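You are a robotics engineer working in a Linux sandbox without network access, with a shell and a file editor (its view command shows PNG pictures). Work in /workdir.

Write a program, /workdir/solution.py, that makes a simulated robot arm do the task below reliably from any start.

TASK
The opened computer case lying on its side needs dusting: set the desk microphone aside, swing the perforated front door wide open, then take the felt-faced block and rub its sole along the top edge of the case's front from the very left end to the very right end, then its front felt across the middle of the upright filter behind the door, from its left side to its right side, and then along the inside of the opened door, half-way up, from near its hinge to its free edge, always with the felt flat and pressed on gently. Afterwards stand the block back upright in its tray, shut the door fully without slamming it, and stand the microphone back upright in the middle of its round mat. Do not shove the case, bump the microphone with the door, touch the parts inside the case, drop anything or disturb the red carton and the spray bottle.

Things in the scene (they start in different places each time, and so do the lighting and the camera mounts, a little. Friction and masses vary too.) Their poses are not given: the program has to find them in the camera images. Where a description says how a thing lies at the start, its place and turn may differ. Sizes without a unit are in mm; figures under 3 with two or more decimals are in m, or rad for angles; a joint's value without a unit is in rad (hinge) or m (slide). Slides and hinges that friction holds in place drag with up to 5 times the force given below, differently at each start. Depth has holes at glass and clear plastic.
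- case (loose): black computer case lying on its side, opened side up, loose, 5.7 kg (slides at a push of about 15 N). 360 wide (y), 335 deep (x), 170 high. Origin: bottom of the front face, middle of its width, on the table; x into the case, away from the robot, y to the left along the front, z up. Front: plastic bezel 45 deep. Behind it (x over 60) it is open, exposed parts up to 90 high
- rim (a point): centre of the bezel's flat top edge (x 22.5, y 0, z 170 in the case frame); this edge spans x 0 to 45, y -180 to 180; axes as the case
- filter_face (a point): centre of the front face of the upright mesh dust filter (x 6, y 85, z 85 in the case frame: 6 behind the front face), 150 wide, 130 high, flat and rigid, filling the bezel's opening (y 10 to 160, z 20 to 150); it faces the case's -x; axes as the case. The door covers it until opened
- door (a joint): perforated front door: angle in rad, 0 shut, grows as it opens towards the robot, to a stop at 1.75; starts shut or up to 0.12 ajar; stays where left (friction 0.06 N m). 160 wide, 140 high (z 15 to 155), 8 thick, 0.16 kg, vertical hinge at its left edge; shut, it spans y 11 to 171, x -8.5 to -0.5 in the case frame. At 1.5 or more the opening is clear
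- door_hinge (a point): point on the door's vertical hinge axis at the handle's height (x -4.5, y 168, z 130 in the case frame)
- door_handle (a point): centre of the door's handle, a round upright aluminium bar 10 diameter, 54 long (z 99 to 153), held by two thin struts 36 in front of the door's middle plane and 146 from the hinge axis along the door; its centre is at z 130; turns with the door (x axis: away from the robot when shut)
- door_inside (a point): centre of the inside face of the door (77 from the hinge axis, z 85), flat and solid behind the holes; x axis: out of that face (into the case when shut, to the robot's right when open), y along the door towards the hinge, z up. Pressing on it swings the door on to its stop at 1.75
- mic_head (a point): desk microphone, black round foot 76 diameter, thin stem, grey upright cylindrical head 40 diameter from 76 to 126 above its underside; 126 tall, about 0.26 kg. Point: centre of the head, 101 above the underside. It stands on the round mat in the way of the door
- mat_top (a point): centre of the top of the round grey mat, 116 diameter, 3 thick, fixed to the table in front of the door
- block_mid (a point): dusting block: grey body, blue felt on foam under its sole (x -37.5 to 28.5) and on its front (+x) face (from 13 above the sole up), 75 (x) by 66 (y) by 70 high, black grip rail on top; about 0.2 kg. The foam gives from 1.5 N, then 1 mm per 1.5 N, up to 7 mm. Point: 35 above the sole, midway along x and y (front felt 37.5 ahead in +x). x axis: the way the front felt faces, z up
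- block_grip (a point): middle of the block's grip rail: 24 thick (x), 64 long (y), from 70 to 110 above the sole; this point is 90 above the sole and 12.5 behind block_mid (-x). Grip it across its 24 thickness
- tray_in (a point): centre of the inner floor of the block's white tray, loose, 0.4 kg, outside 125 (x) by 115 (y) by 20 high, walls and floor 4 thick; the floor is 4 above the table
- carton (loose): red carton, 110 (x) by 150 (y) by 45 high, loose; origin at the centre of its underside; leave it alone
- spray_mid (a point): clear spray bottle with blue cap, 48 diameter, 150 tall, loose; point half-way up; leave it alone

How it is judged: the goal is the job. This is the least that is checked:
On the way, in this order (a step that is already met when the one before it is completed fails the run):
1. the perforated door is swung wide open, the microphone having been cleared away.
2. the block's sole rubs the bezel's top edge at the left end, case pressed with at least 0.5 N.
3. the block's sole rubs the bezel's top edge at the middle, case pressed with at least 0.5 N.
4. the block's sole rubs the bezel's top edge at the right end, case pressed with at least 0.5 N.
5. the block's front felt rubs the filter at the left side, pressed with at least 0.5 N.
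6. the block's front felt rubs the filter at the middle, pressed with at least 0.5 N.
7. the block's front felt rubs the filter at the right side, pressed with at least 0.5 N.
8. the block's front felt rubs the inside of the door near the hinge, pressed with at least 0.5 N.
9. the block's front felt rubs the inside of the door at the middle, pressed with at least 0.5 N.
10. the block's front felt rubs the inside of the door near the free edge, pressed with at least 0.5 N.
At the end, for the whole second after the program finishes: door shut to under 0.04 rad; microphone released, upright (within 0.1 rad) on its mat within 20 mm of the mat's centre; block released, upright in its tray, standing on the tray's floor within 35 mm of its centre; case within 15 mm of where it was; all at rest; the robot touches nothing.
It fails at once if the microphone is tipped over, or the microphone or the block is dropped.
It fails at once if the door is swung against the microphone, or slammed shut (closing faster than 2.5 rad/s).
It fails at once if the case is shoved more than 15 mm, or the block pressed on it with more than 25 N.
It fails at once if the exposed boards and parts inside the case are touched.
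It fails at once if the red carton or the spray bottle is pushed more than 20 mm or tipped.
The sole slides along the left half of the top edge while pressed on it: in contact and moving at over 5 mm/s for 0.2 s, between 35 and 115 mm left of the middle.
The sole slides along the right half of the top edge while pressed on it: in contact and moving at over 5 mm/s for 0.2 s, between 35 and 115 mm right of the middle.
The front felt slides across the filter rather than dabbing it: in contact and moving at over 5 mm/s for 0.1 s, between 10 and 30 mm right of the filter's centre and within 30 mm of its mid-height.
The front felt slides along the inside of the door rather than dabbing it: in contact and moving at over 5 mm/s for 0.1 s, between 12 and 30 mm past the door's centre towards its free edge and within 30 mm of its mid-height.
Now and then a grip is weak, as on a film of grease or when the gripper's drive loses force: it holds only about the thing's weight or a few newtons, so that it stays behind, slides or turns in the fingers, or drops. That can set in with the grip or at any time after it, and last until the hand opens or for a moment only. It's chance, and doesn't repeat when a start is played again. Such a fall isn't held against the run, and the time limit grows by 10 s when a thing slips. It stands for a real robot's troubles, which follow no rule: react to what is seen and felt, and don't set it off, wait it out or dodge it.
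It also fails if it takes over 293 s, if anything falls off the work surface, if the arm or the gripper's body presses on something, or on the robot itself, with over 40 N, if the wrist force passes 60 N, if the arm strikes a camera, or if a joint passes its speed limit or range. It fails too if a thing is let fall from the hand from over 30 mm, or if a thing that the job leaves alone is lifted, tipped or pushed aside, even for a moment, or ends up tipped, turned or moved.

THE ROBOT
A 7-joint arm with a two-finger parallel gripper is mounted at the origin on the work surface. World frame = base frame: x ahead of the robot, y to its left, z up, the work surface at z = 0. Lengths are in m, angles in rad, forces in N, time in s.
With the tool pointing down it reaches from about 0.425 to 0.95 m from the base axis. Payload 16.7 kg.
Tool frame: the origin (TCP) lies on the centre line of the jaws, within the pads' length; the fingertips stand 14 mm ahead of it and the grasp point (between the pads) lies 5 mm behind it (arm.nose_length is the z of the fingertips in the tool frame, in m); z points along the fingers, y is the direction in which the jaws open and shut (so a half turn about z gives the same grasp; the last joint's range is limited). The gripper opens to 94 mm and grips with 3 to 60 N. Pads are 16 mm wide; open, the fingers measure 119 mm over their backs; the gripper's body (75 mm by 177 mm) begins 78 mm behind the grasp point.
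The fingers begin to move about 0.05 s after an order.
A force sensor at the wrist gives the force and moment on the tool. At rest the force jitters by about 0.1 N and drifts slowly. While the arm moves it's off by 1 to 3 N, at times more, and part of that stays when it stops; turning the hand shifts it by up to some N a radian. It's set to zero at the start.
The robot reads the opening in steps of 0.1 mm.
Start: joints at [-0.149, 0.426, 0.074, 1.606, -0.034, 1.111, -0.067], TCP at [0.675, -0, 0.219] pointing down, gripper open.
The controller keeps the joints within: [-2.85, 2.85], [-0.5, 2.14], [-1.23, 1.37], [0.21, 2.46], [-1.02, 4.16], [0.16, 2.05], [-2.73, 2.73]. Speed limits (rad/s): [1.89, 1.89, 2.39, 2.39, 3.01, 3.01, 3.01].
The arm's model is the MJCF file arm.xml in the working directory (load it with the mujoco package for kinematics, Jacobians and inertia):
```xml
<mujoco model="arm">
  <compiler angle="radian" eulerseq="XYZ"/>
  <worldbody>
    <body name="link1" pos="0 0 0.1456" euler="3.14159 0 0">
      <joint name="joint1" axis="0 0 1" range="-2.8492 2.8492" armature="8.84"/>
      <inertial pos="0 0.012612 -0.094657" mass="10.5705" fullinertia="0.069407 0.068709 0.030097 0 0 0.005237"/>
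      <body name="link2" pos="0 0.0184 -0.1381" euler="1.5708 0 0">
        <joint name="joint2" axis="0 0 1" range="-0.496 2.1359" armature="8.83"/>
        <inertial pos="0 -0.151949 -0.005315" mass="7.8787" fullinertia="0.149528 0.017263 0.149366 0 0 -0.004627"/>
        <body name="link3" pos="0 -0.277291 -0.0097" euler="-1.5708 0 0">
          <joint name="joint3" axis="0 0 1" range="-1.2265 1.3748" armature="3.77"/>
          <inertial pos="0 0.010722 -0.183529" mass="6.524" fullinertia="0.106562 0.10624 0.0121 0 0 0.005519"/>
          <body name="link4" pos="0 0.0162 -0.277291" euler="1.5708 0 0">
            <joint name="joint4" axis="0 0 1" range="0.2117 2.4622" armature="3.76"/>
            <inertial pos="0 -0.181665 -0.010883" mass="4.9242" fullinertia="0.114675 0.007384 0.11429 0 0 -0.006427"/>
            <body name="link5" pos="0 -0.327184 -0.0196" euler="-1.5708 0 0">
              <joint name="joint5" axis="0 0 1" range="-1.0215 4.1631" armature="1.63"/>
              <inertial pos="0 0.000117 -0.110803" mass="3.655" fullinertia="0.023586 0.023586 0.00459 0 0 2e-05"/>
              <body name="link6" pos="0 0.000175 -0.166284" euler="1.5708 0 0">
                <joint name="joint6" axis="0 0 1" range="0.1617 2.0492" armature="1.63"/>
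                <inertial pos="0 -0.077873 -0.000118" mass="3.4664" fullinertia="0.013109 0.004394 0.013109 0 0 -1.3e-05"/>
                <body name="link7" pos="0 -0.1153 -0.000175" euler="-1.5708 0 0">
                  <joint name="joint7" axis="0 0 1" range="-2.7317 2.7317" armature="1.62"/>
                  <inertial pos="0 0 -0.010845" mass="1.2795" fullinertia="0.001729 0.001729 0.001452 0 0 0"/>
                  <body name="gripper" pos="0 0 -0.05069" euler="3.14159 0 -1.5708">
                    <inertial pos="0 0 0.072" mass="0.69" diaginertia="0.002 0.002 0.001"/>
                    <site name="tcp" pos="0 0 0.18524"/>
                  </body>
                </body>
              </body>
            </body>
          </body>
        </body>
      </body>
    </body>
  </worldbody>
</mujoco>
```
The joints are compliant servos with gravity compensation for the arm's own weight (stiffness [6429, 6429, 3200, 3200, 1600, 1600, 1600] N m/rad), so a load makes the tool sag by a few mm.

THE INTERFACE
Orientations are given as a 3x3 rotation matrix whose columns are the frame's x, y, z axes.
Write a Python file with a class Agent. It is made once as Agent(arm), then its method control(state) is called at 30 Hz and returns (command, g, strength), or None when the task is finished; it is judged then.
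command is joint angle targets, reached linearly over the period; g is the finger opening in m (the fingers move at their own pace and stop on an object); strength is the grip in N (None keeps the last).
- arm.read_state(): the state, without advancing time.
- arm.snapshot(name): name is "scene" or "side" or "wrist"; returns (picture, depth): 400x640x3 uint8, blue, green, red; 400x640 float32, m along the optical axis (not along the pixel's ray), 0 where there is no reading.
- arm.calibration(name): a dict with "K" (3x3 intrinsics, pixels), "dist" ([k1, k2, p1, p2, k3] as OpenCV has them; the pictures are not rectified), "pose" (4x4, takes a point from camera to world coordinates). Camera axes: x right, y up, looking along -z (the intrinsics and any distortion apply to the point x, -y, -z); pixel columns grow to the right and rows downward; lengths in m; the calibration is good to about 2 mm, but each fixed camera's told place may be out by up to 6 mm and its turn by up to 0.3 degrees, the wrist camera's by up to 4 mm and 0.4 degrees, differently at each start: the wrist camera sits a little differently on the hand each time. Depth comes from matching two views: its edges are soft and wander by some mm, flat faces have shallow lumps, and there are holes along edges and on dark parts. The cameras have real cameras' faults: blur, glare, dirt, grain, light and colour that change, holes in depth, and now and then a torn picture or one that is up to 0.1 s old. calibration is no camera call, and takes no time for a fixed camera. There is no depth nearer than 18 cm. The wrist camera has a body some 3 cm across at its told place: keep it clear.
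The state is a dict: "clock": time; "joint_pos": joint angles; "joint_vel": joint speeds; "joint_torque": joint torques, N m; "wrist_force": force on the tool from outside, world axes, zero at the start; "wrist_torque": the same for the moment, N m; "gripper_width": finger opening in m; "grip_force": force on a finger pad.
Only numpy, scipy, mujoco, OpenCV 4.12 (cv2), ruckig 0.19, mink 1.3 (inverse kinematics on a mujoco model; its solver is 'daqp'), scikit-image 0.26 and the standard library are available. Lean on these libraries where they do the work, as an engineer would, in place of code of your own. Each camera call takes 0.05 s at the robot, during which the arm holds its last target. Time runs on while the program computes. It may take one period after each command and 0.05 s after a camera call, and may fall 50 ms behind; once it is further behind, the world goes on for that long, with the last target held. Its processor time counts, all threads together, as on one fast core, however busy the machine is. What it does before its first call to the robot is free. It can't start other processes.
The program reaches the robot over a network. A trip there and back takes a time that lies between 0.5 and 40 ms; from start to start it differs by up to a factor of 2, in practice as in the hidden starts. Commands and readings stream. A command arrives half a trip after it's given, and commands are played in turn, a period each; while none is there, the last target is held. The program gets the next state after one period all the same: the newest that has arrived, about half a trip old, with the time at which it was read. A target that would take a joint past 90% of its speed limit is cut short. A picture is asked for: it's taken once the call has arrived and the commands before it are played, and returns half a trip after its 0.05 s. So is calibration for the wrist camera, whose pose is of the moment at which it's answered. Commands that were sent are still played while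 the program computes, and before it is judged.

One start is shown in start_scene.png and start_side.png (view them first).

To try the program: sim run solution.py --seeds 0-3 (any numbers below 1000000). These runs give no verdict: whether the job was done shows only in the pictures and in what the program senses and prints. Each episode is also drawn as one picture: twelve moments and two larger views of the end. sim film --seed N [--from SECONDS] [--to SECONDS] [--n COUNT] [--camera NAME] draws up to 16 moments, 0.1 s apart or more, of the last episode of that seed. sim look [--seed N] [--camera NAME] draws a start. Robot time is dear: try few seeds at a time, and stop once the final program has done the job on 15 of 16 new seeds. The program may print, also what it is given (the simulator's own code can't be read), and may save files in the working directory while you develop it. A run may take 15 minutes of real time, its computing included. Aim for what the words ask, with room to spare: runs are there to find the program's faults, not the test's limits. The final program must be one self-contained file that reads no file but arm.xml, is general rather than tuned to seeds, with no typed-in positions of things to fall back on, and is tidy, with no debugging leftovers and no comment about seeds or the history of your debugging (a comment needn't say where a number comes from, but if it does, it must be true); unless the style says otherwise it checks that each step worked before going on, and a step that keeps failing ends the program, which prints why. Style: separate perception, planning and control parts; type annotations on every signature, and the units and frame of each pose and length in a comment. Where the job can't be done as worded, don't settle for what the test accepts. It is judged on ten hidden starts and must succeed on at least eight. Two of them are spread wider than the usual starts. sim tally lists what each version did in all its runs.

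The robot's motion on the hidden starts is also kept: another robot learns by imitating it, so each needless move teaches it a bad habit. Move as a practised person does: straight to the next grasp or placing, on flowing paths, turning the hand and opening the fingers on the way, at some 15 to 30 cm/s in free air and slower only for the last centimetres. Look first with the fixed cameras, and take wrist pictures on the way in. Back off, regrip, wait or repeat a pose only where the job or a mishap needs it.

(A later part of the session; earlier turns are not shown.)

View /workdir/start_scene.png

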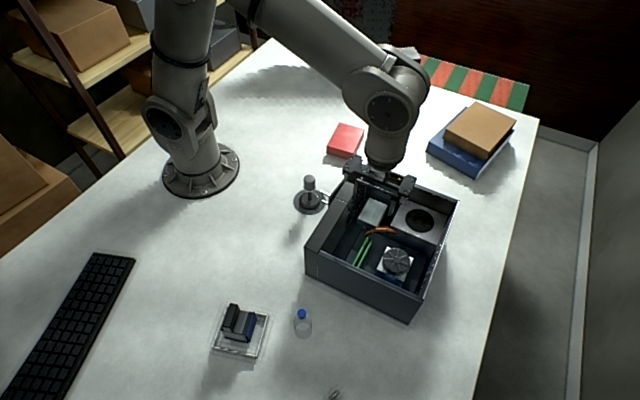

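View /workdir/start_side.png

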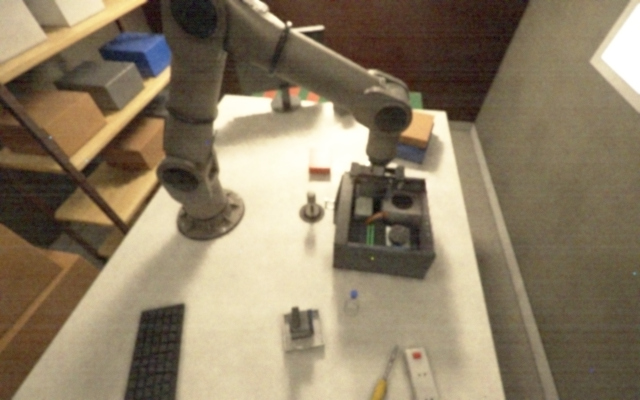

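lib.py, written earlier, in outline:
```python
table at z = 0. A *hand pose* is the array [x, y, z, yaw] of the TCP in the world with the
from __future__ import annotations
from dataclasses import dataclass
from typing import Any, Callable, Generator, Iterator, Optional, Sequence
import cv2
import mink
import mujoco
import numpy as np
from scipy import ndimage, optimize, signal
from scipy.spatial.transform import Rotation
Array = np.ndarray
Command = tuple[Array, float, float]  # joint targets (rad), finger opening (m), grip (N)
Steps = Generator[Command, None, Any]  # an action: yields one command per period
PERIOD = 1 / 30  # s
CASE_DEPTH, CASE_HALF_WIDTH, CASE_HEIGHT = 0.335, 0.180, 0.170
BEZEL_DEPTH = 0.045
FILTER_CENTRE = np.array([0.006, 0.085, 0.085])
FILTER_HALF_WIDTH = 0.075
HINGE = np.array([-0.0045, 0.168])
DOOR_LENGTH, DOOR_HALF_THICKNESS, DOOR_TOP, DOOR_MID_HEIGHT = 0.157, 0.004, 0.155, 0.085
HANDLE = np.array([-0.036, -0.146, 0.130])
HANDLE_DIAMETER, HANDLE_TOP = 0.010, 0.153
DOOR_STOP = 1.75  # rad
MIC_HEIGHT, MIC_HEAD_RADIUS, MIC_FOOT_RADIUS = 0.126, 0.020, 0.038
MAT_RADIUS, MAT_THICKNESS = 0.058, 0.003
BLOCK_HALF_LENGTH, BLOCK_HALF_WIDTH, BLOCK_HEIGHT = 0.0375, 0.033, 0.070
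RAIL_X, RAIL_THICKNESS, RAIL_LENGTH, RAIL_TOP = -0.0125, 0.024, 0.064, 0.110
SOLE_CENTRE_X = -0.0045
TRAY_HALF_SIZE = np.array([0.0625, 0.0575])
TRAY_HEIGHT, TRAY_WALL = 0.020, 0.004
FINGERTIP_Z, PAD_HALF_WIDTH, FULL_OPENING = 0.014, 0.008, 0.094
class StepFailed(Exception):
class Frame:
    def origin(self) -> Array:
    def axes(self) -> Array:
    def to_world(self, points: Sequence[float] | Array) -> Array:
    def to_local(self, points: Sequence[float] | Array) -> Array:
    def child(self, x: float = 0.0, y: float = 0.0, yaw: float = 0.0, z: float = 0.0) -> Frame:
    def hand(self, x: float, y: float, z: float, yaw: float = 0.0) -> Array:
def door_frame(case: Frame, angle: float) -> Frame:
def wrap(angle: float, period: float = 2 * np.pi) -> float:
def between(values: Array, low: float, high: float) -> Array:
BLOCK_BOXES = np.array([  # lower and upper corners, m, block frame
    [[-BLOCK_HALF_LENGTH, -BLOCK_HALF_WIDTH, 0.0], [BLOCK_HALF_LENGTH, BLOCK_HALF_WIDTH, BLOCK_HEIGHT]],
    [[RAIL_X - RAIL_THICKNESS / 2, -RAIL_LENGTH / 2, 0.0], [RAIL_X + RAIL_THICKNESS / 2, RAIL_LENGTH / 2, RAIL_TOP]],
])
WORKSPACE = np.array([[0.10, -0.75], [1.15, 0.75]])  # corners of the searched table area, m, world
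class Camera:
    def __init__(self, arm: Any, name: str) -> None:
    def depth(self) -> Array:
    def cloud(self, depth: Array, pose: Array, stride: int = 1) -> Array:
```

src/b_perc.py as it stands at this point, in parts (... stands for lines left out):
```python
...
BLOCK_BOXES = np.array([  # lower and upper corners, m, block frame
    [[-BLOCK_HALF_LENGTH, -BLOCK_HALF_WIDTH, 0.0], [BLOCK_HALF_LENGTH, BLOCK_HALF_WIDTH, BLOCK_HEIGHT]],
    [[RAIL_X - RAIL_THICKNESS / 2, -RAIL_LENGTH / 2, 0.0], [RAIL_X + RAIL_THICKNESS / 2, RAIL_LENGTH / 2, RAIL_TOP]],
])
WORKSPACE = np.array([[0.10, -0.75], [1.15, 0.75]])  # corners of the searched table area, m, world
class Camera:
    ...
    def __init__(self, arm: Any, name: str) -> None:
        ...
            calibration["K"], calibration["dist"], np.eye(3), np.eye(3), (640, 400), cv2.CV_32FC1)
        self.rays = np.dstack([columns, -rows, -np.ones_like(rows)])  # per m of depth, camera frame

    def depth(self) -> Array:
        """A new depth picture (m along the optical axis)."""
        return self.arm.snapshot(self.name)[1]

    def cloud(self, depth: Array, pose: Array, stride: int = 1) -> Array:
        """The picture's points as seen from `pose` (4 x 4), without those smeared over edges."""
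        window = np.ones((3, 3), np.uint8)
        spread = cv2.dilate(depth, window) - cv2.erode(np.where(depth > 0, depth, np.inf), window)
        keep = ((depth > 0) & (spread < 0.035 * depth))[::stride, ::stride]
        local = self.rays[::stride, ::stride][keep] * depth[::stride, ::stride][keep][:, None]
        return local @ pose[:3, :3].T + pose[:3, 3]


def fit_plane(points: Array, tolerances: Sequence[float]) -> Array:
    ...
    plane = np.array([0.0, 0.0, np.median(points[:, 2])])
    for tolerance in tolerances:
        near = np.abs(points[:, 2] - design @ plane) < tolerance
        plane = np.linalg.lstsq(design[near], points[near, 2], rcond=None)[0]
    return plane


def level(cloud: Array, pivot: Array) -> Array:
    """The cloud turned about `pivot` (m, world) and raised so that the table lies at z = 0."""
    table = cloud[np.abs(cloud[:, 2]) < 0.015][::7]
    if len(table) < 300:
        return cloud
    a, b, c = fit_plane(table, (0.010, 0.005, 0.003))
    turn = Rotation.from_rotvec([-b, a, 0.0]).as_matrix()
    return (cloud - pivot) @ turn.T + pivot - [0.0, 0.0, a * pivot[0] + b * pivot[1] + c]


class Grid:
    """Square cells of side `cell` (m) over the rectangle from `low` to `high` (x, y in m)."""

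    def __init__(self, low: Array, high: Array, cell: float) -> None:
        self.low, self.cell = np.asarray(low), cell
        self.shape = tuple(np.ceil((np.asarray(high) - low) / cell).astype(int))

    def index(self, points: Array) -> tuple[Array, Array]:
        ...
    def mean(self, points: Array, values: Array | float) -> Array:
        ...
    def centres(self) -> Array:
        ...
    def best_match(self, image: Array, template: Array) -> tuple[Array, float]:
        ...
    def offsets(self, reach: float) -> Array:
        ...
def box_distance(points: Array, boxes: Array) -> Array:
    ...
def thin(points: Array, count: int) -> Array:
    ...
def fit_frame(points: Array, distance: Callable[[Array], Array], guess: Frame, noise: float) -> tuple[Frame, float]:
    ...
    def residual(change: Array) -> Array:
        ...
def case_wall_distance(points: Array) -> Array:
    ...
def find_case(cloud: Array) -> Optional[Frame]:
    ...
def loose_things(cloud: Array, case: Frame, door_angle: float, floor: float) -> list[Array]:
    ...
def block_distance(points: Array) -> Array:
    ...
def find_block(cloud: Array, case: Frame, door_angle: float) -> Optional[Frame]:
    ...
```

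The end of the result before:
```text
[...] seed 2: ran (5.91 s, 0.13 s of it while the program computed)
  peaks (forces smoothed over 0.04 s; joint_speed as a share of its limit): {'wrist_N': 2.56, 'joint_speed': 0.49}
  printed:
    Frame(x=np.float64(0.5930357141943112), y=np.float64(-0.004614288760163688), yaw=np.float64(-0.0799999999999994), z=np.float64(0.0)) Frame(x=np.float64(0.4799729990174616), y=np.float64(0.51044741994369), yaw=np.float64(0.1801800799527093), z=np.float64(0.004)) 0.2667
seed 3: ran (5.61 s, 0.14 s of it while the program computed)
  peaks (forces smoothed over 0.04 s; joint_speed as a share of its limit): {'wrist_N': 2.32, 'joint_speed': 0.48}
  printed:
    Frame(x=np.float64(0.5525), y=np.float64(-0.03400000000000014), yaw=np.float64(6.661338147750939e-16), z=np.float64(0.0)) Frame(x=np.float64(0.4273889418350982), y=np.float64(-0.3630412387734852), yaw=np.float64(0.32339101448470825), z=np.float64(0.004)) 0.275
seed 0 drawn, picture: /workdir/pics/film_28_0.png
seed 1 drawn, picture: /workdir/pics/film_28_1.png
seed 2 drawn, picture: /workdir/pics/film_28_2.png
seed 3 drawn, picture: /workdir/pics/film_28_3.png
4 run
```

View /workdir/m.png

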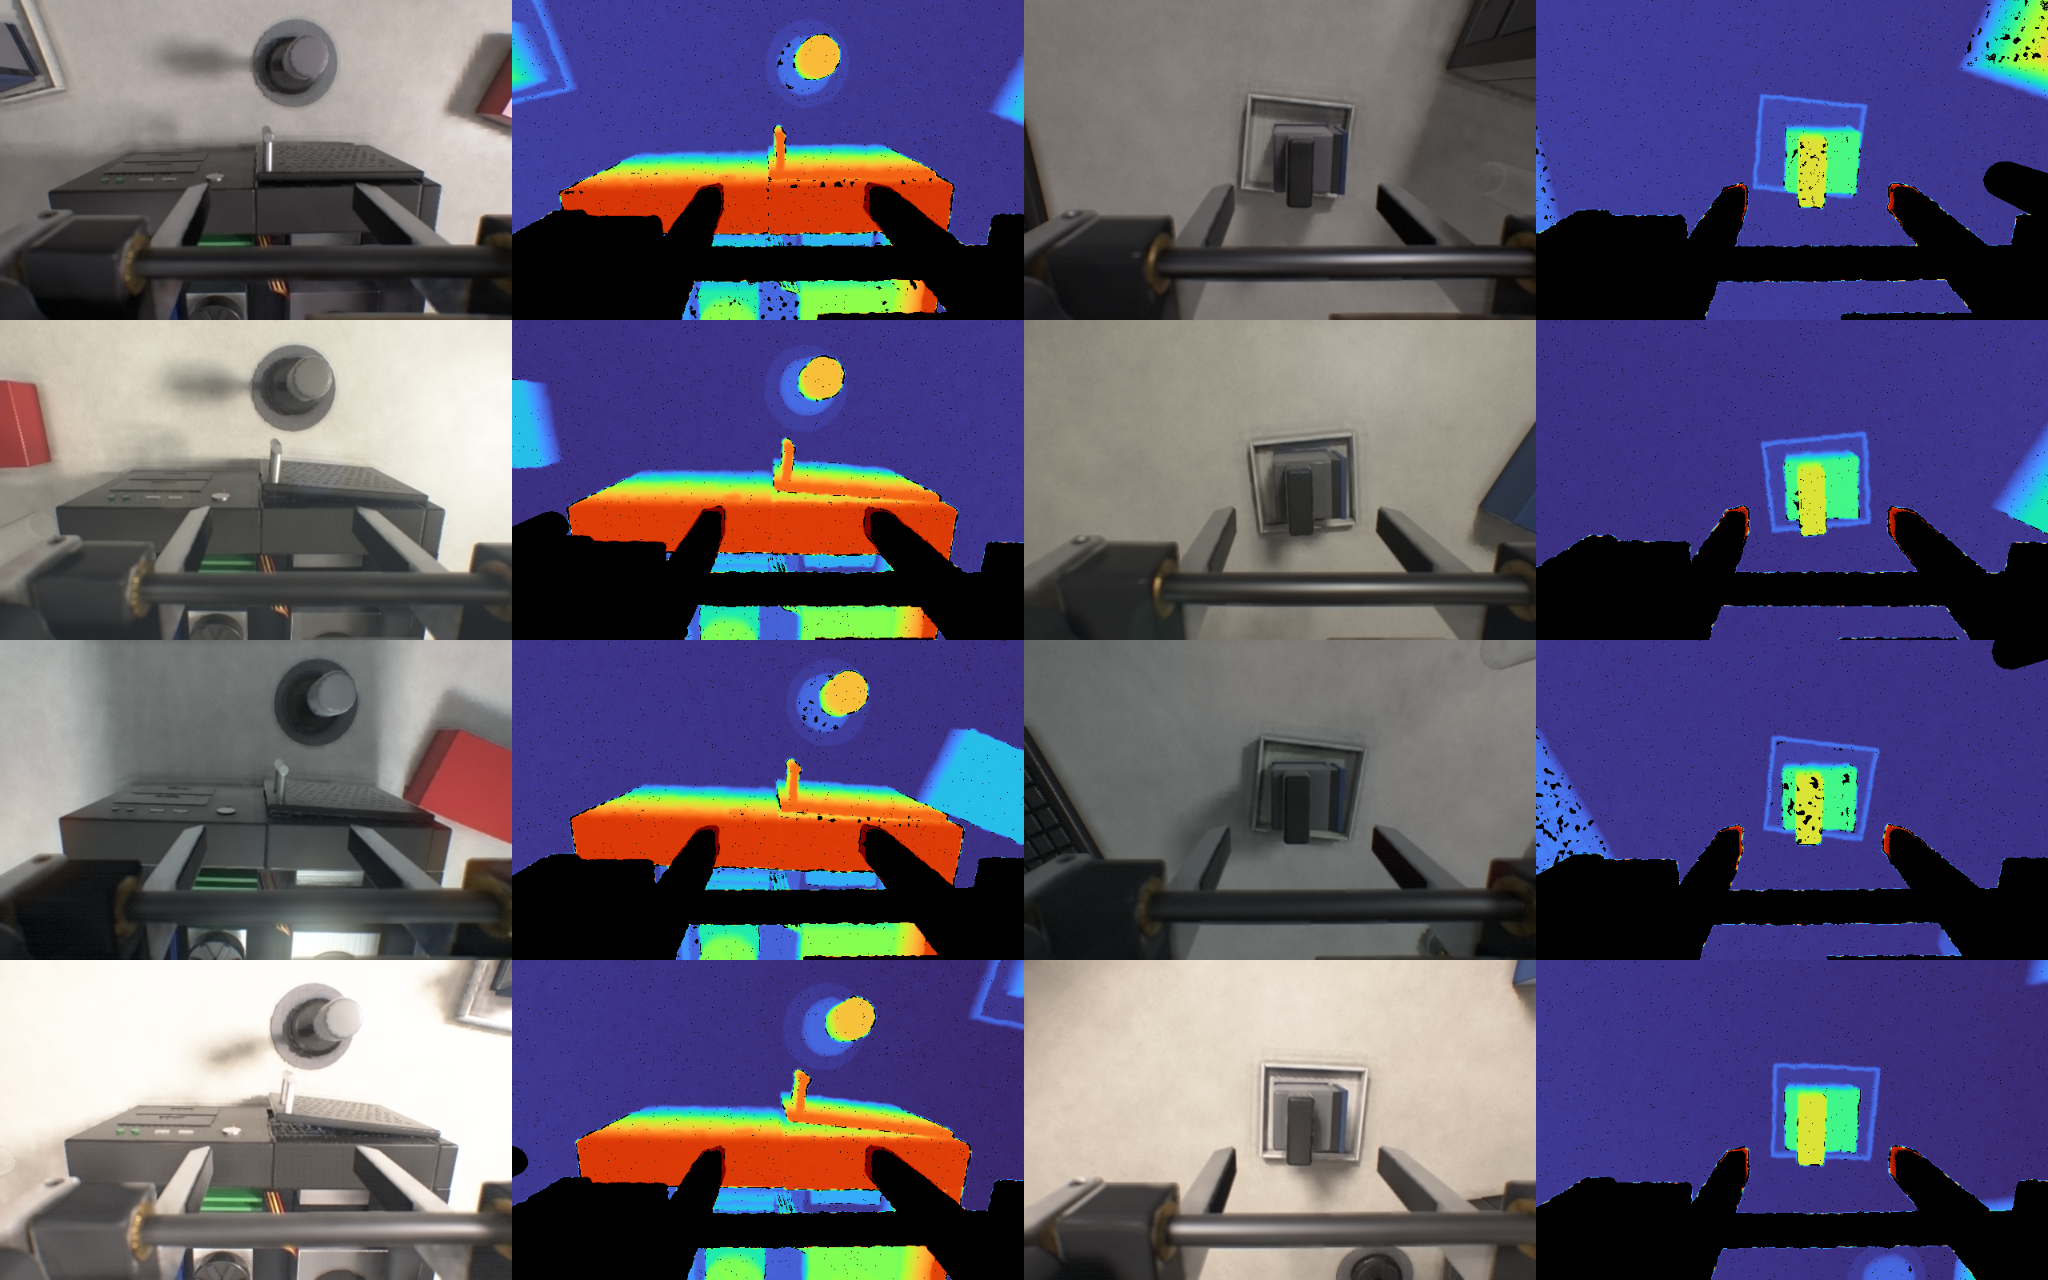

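```bash
cd /workdir; python -c "import matplotlib; print(matplotlib.__version__)"; cat > plot.py <<'E'
import numpy as np,cv2
COL=[(0,0,220),(0,160,0),(220,0,0),(0,0,0),(200,0,200),(0,160,200),(200,160,0)]
def plot(x,ys,title='',w=900,h=300,yl=None,dots=False):
    im=np.full((h,w,3),255,np.uint8);x=np.asarray(x);ys=np.asarray(ys);ys=ys[:,None] if ys.ndim==1 else ys
    lo,hi=yl or (np.nanmin(ys),np.nanmax(ys));hi+=1e-9
    X=lambda v:(40+(v-x.min())/(np.ptp(x)+1e-9)*(w-50)).astype(int);Y=lambda v:np.clip(h-20-(v-lo)/(hi-lo)*(h-35),-5,h+5).astype(int)
    def ticks(a,b,n):
        s=10**np.floor(np.log10((b-a)/n+1e-12));s*=[k for k in (1,2,5,10) if (b-a)/(s*k)<=n*1.01][0];return np.arange(np.ceil(a/s)*s,b,s)
    for t in ticks(lo,hi,10): y=int(Y(np.array(t)));cv2.line(im,(40,y),(w,y),(220,)*3);cv2.putText(im,f'{t:.3g}',(0,y+4),0,.38,(0,0,0))
    for t in ticks(x.min(),x.max(),w//45): u=int(X(np.array(t)));cv2.line(im,(u,0),(u,h-20),(220,)*3);cv2.putText(im,f'{t:.4g}',(u-10,h-5),0,.38,(0,0,0))
    for i in range(ys.shape[1]):
        if dots: im[np.clip(Y(ys[:,i]),0,h-1),X(x)]=COL[i]
        else: cv2.polylines(im,[np.stack([X(x),Y(ys[:,i])],1).astype(np.int32)],False,COL[i],1,cv2.LINE_AA)
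    cv2.putText(im,title,(45,12),0,.45,(0,0,0));return im
E
cat > t4.py <<'E'
from lib import *
import pickle,glob,viz
from plot import plot
k=Kinematics()
class A:
    def __init__(s,c): s.c=c
    def calibration(s,n): return s.c
rows=[];r2=[]
for f in sorted(glob.glob('data/st1*')):
    d=pickle.load(open(f,'rb'))
    t=np.array([s['clock'] for p,s in d['log']]);C=np.array([p for p,s in d['log']]);M=np.array([k.hand_pose(s['joint_pos']) for p,s in d['log']]);F=np.array([s['wrist_force'] for p,s in d['log']]);T=np.array([s['wrist_torque'] for p,s in d['log']])
    rows.append(np.hstack([plot(t,(M-C)[:,:3]*1000,'err',600,250),plot(t,F,'F',600,250),plot(t,T,'T',600,250)]))
    print((M-C)[-6:]*1000, k.hand_pose(d['w2'][2]['joint_pos'])*1000-C[-1]*1000)
    (im,dep),cal,st=d['w1'];c=Camera(A(cal),'wrist');P=c.cloud(dep,cal['pose']);T=P[abs(P[:,2])<.015];print(fit_plane(T,(.01,.005,.003)));P=level(P,cal['pose'][:3,3]);L=Frame(*d['case']).to_local(P)
    (im,dep),cal,st=d['w2'];P=c.cloud(dep,cal['pose']);T=P[abs(P[:,2])<.015];print(fit_plane(T,(.01,.005,.003)));P=level(P,cal['pose'][:3,3]);B=Frame(*d['block']).to_local(P)
    r2.append(np.hstack([viz.top(L[L[:,2]>-.01],-.2,.06,-.2,.2,.0006,.18),viz.top(L,-.2,.06,-.05,.15,.0006,.008,zmin=-.003),viz.top(B,-.13,.13,-.1,.1,.0006,.12), viz.top(L[:,[2,1,0]]*[1,1,1],-.01,.25,-.2,.2,.0006,.02,zmin=-.03)]))
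cv2.imwrite('m.png',np.vstack(rows));cv2.imwrite('m2.png',np.vstack(r2))
E
python t4.py
```

View /workdir/m.png

View /workdir/m2.png

```text
[[-1.19305039 -0.91598844 -0.71923065 -2.26673187]
 [-1.2758215  -1.23178758 -0.78834446 -3.48033644]
 [-1.2066149  -1.17819918 -0.79365715 -3.49870829]
 [-1.04725498 -0.90780071 -0.75790754 -2.82638664]
 [-0.86597256 -0.59173502 -0.71004765 -2.00462899]
 [-0.70294228 -0.32504545 -0.66065139 -1.33004577]] [-0.40457018  0.12449886 -0.54690475 -0.24831855]
[ 0.00113653 -0.00393517  0.00103789]
[-0.00299058 -0.00283028  0.00195899]
[[-1.5065475   1.3308836  -1.18851087  1.82618428]
 [-1.47584892  1.48651408 -1.22238345  1.0243665 ]
 [-1.31587492  1.29995209 -1.19646992  0.7842267 ]
 [-1.08754756  0.92675999 -1.13340649  0.7854329 ]
 [-0.86139667  0.54712536 -1.05677415  0.78729019]
 [-0.66651129  0.247364   -0.98246126  0.68120478]] [-0.34298504 -0.20854407 -0.80649046  0.2164819 ]
[-1.85237477e-04  2.30424953e-03 -5.81625091e-05]
[ 0.00231015  0.00070135 -0.00154222]
[[-1.19348721 -0.90233937 -0.91001223 -2.01070546]
 [-1.22450291 -1.26466272 -0.9678413  -3.10328572]
 [-1.14666921 -1.23880633 -0.97855726 -3.18750606]
 [-1.00080824 -0.96182151 -0.95267645 -2.62996349]
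 [-0.82939145 -0.60762319 -0.90517608 -1.87104866]
 [-0.66976622 -0.30331121 -0.85360932 -1.2204724 ]] [-0.36456976  0.18298731 -0.69851058 -0.22701511]
[ 0.00175047 -0.00195611 -0.00088353]
[-2.22221846e-03 -1.58098408e-03  3.75132985e-05]
[[-1.15285631  0.62240738 -0.79138022  3.38399909]
 [-1.35120159  1.09192047 -0.88333808  1.0391121 ]
 [-1.3445102   1.16745144 -0.90857671  0.07824149]
 [-1.19776473  0.96921489 -0.88441859  0.06373972]
 [-0.98435242  0.6508954  -0.83262234  0.38134993]
 [-0.77462664  0.34587721 -0.77655081  0.5792613 ]] [-0.36486158 -0.19078796 -0.63513275  0.25329234]
[ 0.00016308 -0.00623228 -0.00100487]
[-6.37320820e-03 -7.12553471e-05  1.89459415e-03]
Traceback (most recent call last):
  File "<string>", line 1, in <module>
    import matplotlib; print(matplotlib.__version__)
    ^^^^^^^^^^^^^^^^^
ModuleNotFoundError: No module named 'matplotlib'
```

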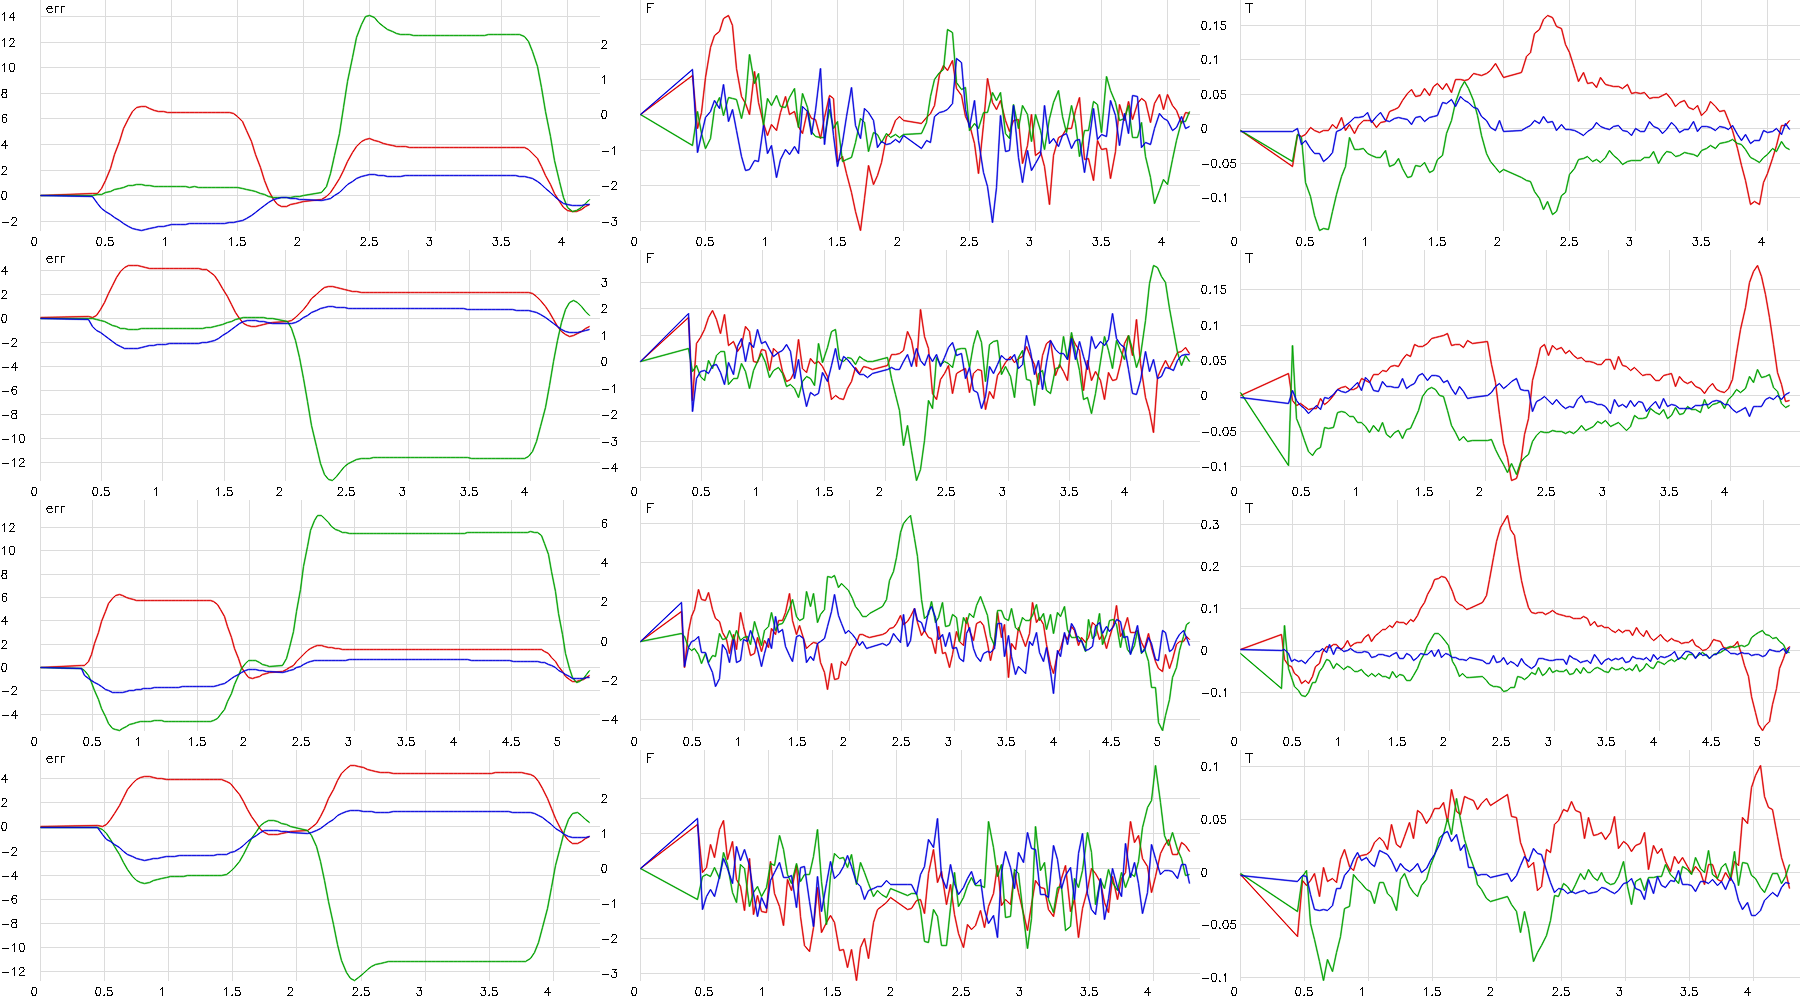

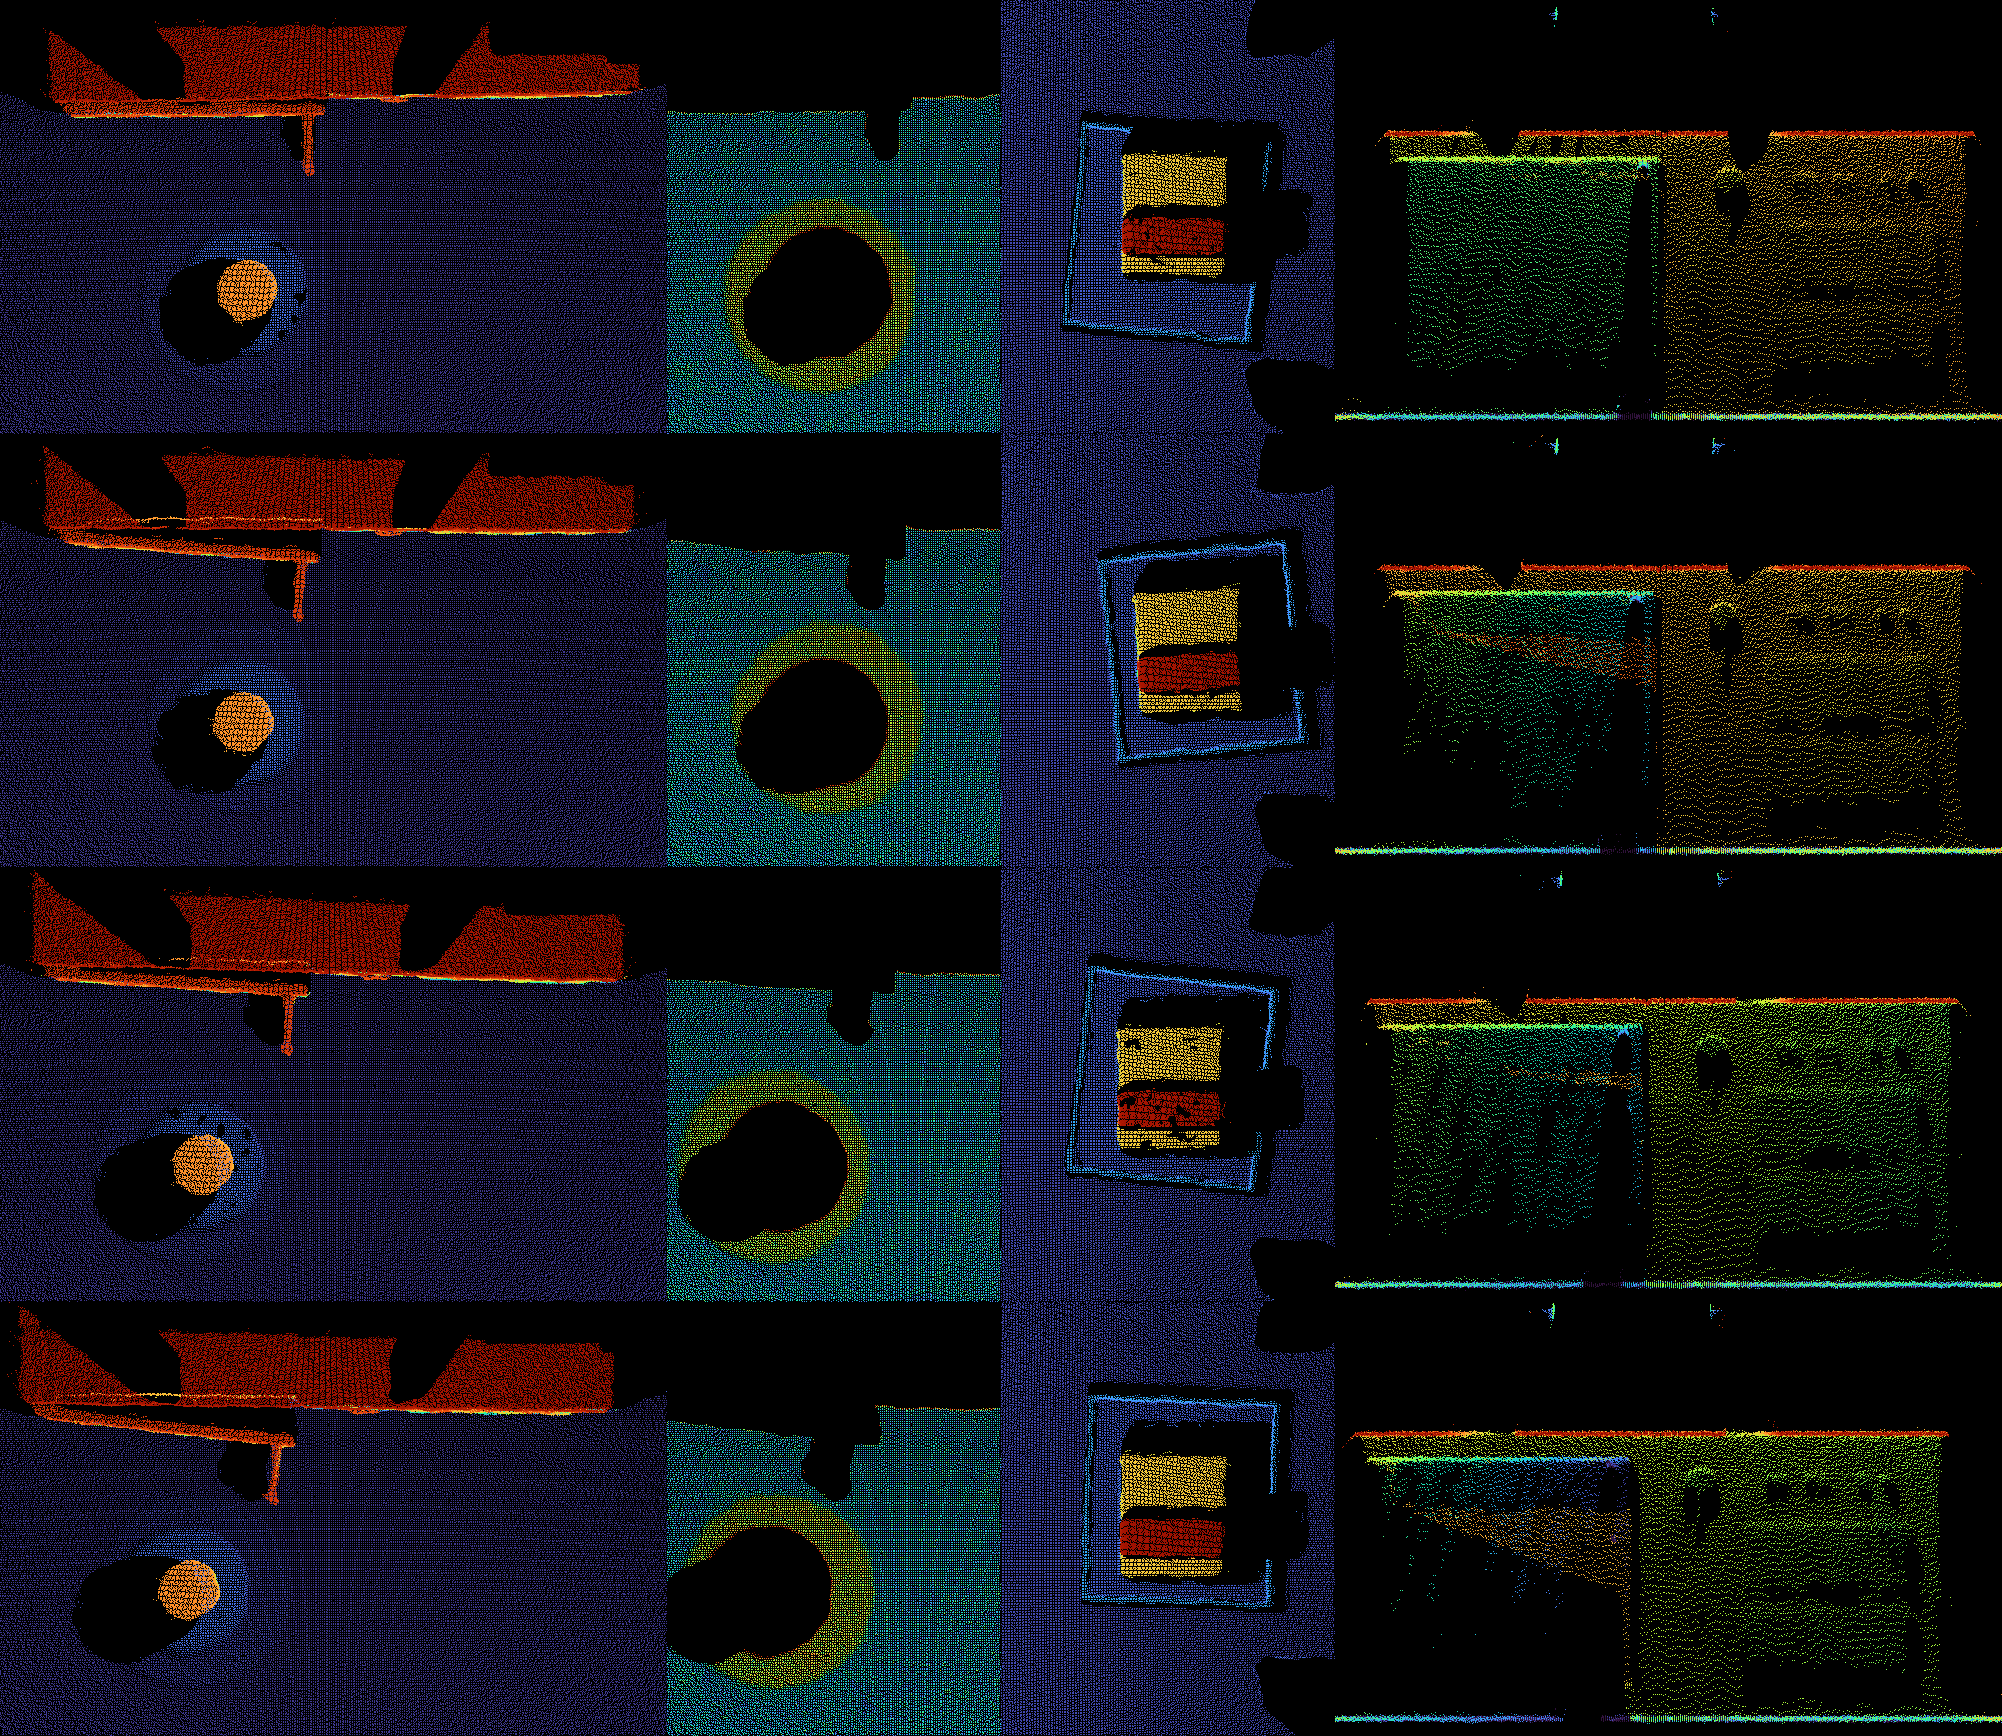

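```bash
cd /workdir; cat > src/b_perc2.py <<'E'
DOOR_BOXES = np.array([  # leaf, handle bar and upper strut: lower and upper corners, m, door frame
    [[-DOOR_HALF_THICKNESS, -DOOR_LENGTH, 0.015], [DOOR_HALF_THICKNESS, 0.003, DOOR_TOP]],
    [[HANDLE[0] - 0.0045, HANDLE[1] - 0.0045, 0.099], [HANDLE[0] + 0.0045, HANDLE[1] + 0.0045, HANDLE_TOP]],
    [[HANDLE[0], HANDLE[1] - 0.003, HANDLE_TOP - 0.009], [0.0, HANDLE[1] + 0.003, HANDLE_TOP - 0.003]],
])


def corrected_mount(camera: Camera, depth: Array, tool: Array, mount: Array, opening: float) -> Optional[Array]:
    """The wrist camera's true pose on the hand (4 x 4, camera to tool). The table gives its tilt and
    height; the fingertips, `opening` (m) apart, give its sideways shift. `tool` is 4 x 4, tool to world."""
    pose = levelled(camera.cloud(depth, tool @ mount, 3), tool @ mount)
    mount = np.linalg.inv(tool) @ pose
    points = camera.cloud(np.where(depth < 0.2, depth, 0), mount, smear=np.inf)
    points = points[between(points[:, 2], 0.0, FINGERTIP_Z) & (np.abs(points[:, 0]) < 0.02)]
    shifts = []
    for side in (-1, 1):
        tip = points[np.abs(points[:, 1] - side * opening / 2) < 0.008]
        if len(tip) < 20:
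            return None
        face = side * np.percentile(side * tip[:, 1], 35)
        pad = tip[np.abs(tip[:, 1] - face) < 0.001]
        shifts.append([np.percentile(pad[:, 0], [3, 97]).mean(), face])
    mount[:2, 3] -= np.mean(shifts, axis=0)
    return mount


def measure_case(cloud: Array, rough: Frame) -> Optional[Frame]:
    """The case's frame to about 1 mm, from a close view of the bezel's front face and both its ends."""
    points = rough.to_local(cloud)
    points = points[(np.abs(points[:, 0]) < 0.04) & (np.abs(points[:, 1]) < CASE_HALF_WIDTH + 0.03)]
    above_door = between(points[:, 2], DOOR_TOP + 0.004, CASE_HEIGHT - 0.003)
    beside_door = between(points[:, 2], 0.03, CASE_HEIGHT - 0.003) & (points[:, 1] < -0.02)
    top = points[np.abs(points[:, 2] - CASE_HEIGHT) < 0.003]
    if above_door.sum() < 100 or beside_door.sum() < 100 or len(top) < 1000:
        return None
    face = np.vstack([thin(points[above_door], 400), thin(points[beside_door], 300)])
    line = optimize.least_squares(lambda p: face[:, 0] - p[0] + p[1] * face[:, 1], [np.median(face[:, 0]), 0.0],
                                  loss="cauchy", f_scale=0.001)
    case = rough.child(x=line.x[0], yaw=np.arctan(line.x[1]))
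    top = case.to_local(rough.to_world(top))
    right, left = np.percentile(top[top[:, 0] < 0.02, 1], [0.2, 99.8])
    if abs(left - right - 2 * CASE_HALF_WIDTH) > 0.008 or np.median(np.abs(line.fun)) > 0.0015:
        return None
    return case.child(y=(left + right) / 2)


def measure_door(cloud: Array, case: Frame, noise: float) -> Optional[float]:
    """The door's angle (rad), from a cloud whose points stray by about `noise` (m)."""
    points = case.to_local(cloud[between(cloud[:, 2], 0.02, DOOR_TOP + noise)])
    reach = np.linalg.norm(points[:, :2] - HINGE, axis=1)
    points = case.to_world(thin(points[between(reach, 0.05, DOOR_LENGTH) & (points[:, 0] < -2 * noise)], 400))
    if len(points) < 30:
        return None

    def support(angle: float, tolerance: float) -> float:
        distance = box_distance(door_frame(case, angle).to_local(points), DOOR_BOXES)
        return float(np.mean(np.exp(-0.5 * (distance / tolerance) ** 2)))

    rough = max(np.arange(0.0, DOOR_STOP + 0.05, 0.04), key=lambda angle: support(angle, 0.005))
    fine = max(rough + np.arange(-0.04, 0.04, 0.003), key=lambda angle: support(angle, noise))
    return float(np.clip(fine, 0.0, DOOR_STOP)) if support(fine, 2 * noise) > 0.25 else None


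def find_disc(points: Array, inside: Array, around: Array, reach: float, radius: float) -> tuple[Array, float]:
    """Centre (x, y in m) and matched share of a disc of `radius` (m) within `reach` (m) of `around`
    (x, y in m). `inside` is 1 for a point that looks like the disc and -1 for one that does not."""
    grid = Grid(around - reach - radius, around + reach + radius, 0.002)
    near = np.abs(points[:, :2] - around).max(1) < reach + radius
    template = np.linalg.norm(grid.offsets(radius), axis=2) <= radius
    centre, score = grid.best_match(grid.mean(points[near], inside[near]), template)
    return centre, score / template.sum()


def measure_microphone(cloud: Array, around: Array, reach: float) -> Optional[Frame]:
    """The frame under the upright microphone within `reach` (m) of `around` (x, y in m, world)."""
    on_top = between(cloud[:, 2], MIC_HEIGHT - 0.004, MIC_HEIGHT + MAT_THICKNESS + 0.004)
    centre, share = find_disc(cloud, np.where(on_top, 1.0, -1.0), around, reach, MIC_HEAD_RADIUS)
    top = cloud[on_top & (np.linalg.norm(cloud[:, :2] - centre, axis=1) < MIC_HEAD_RADIUS + 0.003)]
    if share < 0.5:
        return None
    return Frame(*np.percentile(top[:, :2], [4, 96], axis=0).mean(0), z=np.median(top[:, 2]) - MIC_HEIGHT)


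def measure_mat(cloud: Array, microphone: Frame) -> Optional[Frame]:
    """The frame on top of the mat on which the microphone stands, from the mat's step above the table."""
    low = cloud[cloud[:, 2] < 0.02]
    distance = np.linalg.norm(low[:, :2] - microphone.origin[:2], axis=1)
    table = np.median(low[between(distance, 0.08, 0.11), 2])
    raised_share = np.clip((low[:, 2] - table) / MAT_THICKNESS, 0.0, 1.0)
    centre, share = find_disc(low, 2 * raised_share - 1, microphone.origin[:2], 0.04, MAT_RADIUS)
    return Frame(*centre, z=MAT_THICKNESS) if share > 0.2 else None


def fit_rectangle(points: Array, rough: Frame, swing: float) -> tuple[Frame, Array]:
    """Frame and side lengths (m) of the smallest rectangle about the points that is turned by at
    most `swing` (rad) from `rough`."""
    def outline(turn: float) -> Array:
        return np.percentile(rough.child(yaw=turn).to_local(points)[:, :2], [1, 99], axis=0)

    turns = np.arange(-swing, swing, 0.015)
    areas = ndimage.gaussian_filter1d([np.prod(np.ptp(outline(turn), axis=0)) for turn in turns], 2.0)
    turn = turns[np.argmin(areas)]
    return rough.child(yaw=turn).child(*outline(turn).mean(0)), np.ptp(outline(turn), axis=0)


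def measure_block(cloud: Array, rough: Frame) -> Optional[Frame]:
    """The upright block's frame to about 1 mm, from a close view of the tops of its body and rail."""
    near = cloud[np.linalg.norm(cloud[:, :2] - rough.origin[:2], axis=1) < 0.07]
    near = near[between(near[:, 2] - rough.z, BLOCK_HEIGHT - 0.01, RAIL_TOP + 0.01)]
    on_body = near[:, 2] - rough.z < BLOCK_HEIGHT + 0.01
    if on_body.sum() < 200:
        return None
    sole = np.median(near[on_body, 2]) - BLOCK_HEIGHT
    body = near[np.abs(near[:, 2] - sole - BLOCK_HEIGHT) < 0.003]
    rail = near[np.abs(near[:, 2] - sole - RAIL_TOP) < 0.003]
    if len(rail) < 100:
        return None
    block, size = fit_rectangle(thin(np.vstack([body, rail]), 1500), Frame(rough.x, rough.y, rough.yaw, sole), 0.8)
    rail_centre = np.percentile(block.to_local(rail)[:, :2], [3, 97], axis=0).mean(0)
    turn = round(np.arctan2(-rail_centre[1], -rail_centre[0]) / (np.pi / 2)) * np.pi / 2
    if np.abs(np.sort(size) - [2 * BLOCK_HALF_WIDTH, 2 * BLOCK_HALF_LENGTH]).max() > 0.008:
        return None
    block = block.child(yaw=turn)
    return block.child(x=np.percentile(block.to_local(rail)[:, 0], [3, 97]).mean() - RAIL_X)


def measure_tray(cloud: Array, block: Frame) -> Optional[Frame]:
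    """The frame on the floor of the tray in which the block stands, from the tops of its walls."""
    def wall_distance(points: Array) -> Array:
        half = TRAY_HALF_SIZE - TRAY_WALL / 2
        return box_distance(points[:, :2], np.array([[-half, half]]))

    walls = cloud[between(cloud[:, 2], TRAY_HEIGHT - 0.007, TRAY_HEIGHT + 0.004)]
    local = block.to_local(walls)
    walls = thin(walls[(np.linalg.norm(local[:, :2], axis=1) < 0.105) & (block_distance(local) > 0.003)], 500)
    if len(walls) < 60:
        return None
    start = Frame(block.x, block.y, block.yaw, TRAY_WALL)
    fits = [fit_frame(walls, wall_distance, guess, 0.002) for guess in (start, fit_rectangle(walls, start, 0.8)[0])]
    tray, share = max(fits, key=lambda fit: fit[1])
    return tray if share > 0.5 else None


E
python - <<'E'
s=open('/workdir/src/b_perc.py').read()
a=s.index('def level(');b=s.index('class Grid')
s=s[:a]+'''def levelled(cloud: Array, pose: Array) -> Array:
    """The camera pose (4 x 4, to world), tilted and raised so that the table in its cloud lies at z = 0."""
    table = cloud[(np.abs(cloud[:, 2]) < 0.015) & in_workspace(cloud)]
    if len(table) < 300:
        return pose
    a, b, c = fit_plane(table, (0.010, 0.005, 0.002))
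    pose = pose.copy()
    pose[:3, :3] = Rotation.from_rotvec([-b, a, 0.0]).as_matrix() @ pose[:3, :3]
    pose[2, 3] -= a * pose[0, 3] + b * pose[1, 3] + c
    return pose


def in_workspace(cloud: Array) -> Array:
    """Which points lie on or over the searched table area."""
    return between(cloud[:, 0], *WORKSPACE[:, 0]) & between(cloud[:, 1], *WORKSPACE[:, 1]) & (cloud[:, 2] > -0.02)


'''+s[b:]
s=s.replace('''stride: int = 1) -> Array:
        """The picture's points as seen from `pose` (4 x 4), without those smeared over edges."""''','''stride: int = 1, smear: float = 0.035) -> Array:
        """The picture's points, taken by `pose` (4 x 4) out of the camera frame. Points are left out
        as smeared over an edge where the depth around them spreads by more than the share `smear`."""''')
s=s.replace("(spread < 0.035 * depth)","(spread < smear * np.maximum(depth, 1e-3))")
open('/workdir/src/b_perc.py','w').write(s)
E
cat src/a_head.py src/b_perc.py src/b_perc2.py src/c_plan.py > lib.py
cat > t5.py <<'E'
from lib import *
import pickle,glob,viz,time
np.set_printoptions(precision=2,suppress=True,linewidth=170)
k=Kinematics()
class A:
    def __init__(s,c): s.c=c
    def calibration(s,n): return s.c
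fr=lambda f: f and np.array([f.x,f.y,f.z,f.yaw])*1000
for f in sorted(glob.glob('data/st1*')):
    d=pickle.load(open(f,'rb'));print('---')
    (im,dep),cal,st=d['w0'];c=Camera(A(cal),'wrist');m0=np.linalg.inv(k.tool_pose(st['joint_pos']))@cal['pose']
    for w in ('w0','w2','w1'):
        (im,dep),cal,st=d[w];m=corrected_mount(c,dep,k.tool_pose(st['joint_pos']),m0,st['gripper_width'])
        off=lambda m:(m@np.array([.0173,-.025,-.19,1]))[:3]*1000
        print(w,off(m)-off(m0),(m-m0)[:3,3]*1000)
    cl=lambda w,m=m:c.cloud(d[w][0][1],k.tool_pose(d[w][2]['joint_pos'])@m)
    t=time.process_time();P=cl('w1');case=measure_case(P,Frame(*d['case']));ang=measure_door(P,case,.001)
    mic=measure_microphone(P,case.to_world([-.11,.08,0])[:2],.09);mat=measure_mat(P,mic);print(time.process_time()-t)
    print('case',fr(case),'door',ang,'mic',case.to_local(mic.origin)*1000,'mat',case.to_local(mat.origin)*1000)
    L=door_frame(case,ang).to_local(P);H=L[(L[:,0]<-.012)&(L[:,0]>-.045)&(L[:,2]>.146)&(L[:,2]<.158)&(abs(L[:,1]+.146)<.02)];print('handle',np.percentile(H,[2,50,98],axis=0).T.ravel()*1000)
    P0=cl('w0');m2=measure_microphone(P0,mic.origin[:2],.05);print('w0 mic',m2 and (m2.origin-mic.origin)*1000)
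    L=case.to_local(P0);H=L[(abs(L[:,2]-.17)<.003)&(L[:,0]<.06)&(abs(L[:,1])<.16)];print('w0 rim x',np.percentile(H[:,0],[1,99])*1000)
    L=door_frame(case,ang).to_local(P0);H=L[(L[:,0]<-.012)&(L[:,0]>-.045)&(L[:,2]>.146)&(L[:,2]<.158)&(abs(L[:,1]+.146)<.02)]
    if len(H):print('w0 handle',np.percentile(H,[2,50,98],axis=0).T.ravel()*1000)
    t=time.process_time();P=cl('w2');b=measure_block(P,Frame(*d['block'],.004));tr=measure_tray(P,b);print(time.process_time()-t,'block',fr(b),np.array(d['block'])*1000,'tray',fr(tr))
    L=b.to_local(P);L=L[np.hypot(L[:,0],L[:,1])<.06];print(' rail',np.percentile(L[abs(L[:,2]-.11)<.003],[1,99],axis=0).T.ravel()*1000,' body',np.percentile(L[abs(L[:,2]-.07)<.003],[1,99],axis=0).T.ravel()*1000)
E
OMP_NUM_THREADS=1 python t5.py
```

```text
---
w0 [0.16 0.43 6.1 ] [-0.76  2.15  5.58]
w2 [-0.15  0.4   1.77] [-0.46 -0.27  1.72]
w1 [0.22 0.43 1.68] [-0.04 -0.28  1.65]
Traceback (most recent call last):
  File "/workdir/t5.py", line 17, in <module>
    t=time.process_time();P=cl('w1');case=measure_case(P,Frame(*d['case']));ang=measure_door(P,case,.001)
                                                                                ~~~~~~~~~~~~^^^^^^^^^^^^^
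  File "/workdir/lib.py", line 338, in measure_door
    points = case.to_local(cloud[between(cloud[:, 2], 0.02, DOOR_TOP + noise)])
             ^^^^^^^^^^^^^
AttributeError: 'NoneType' object has no attribute 'to_local'
```

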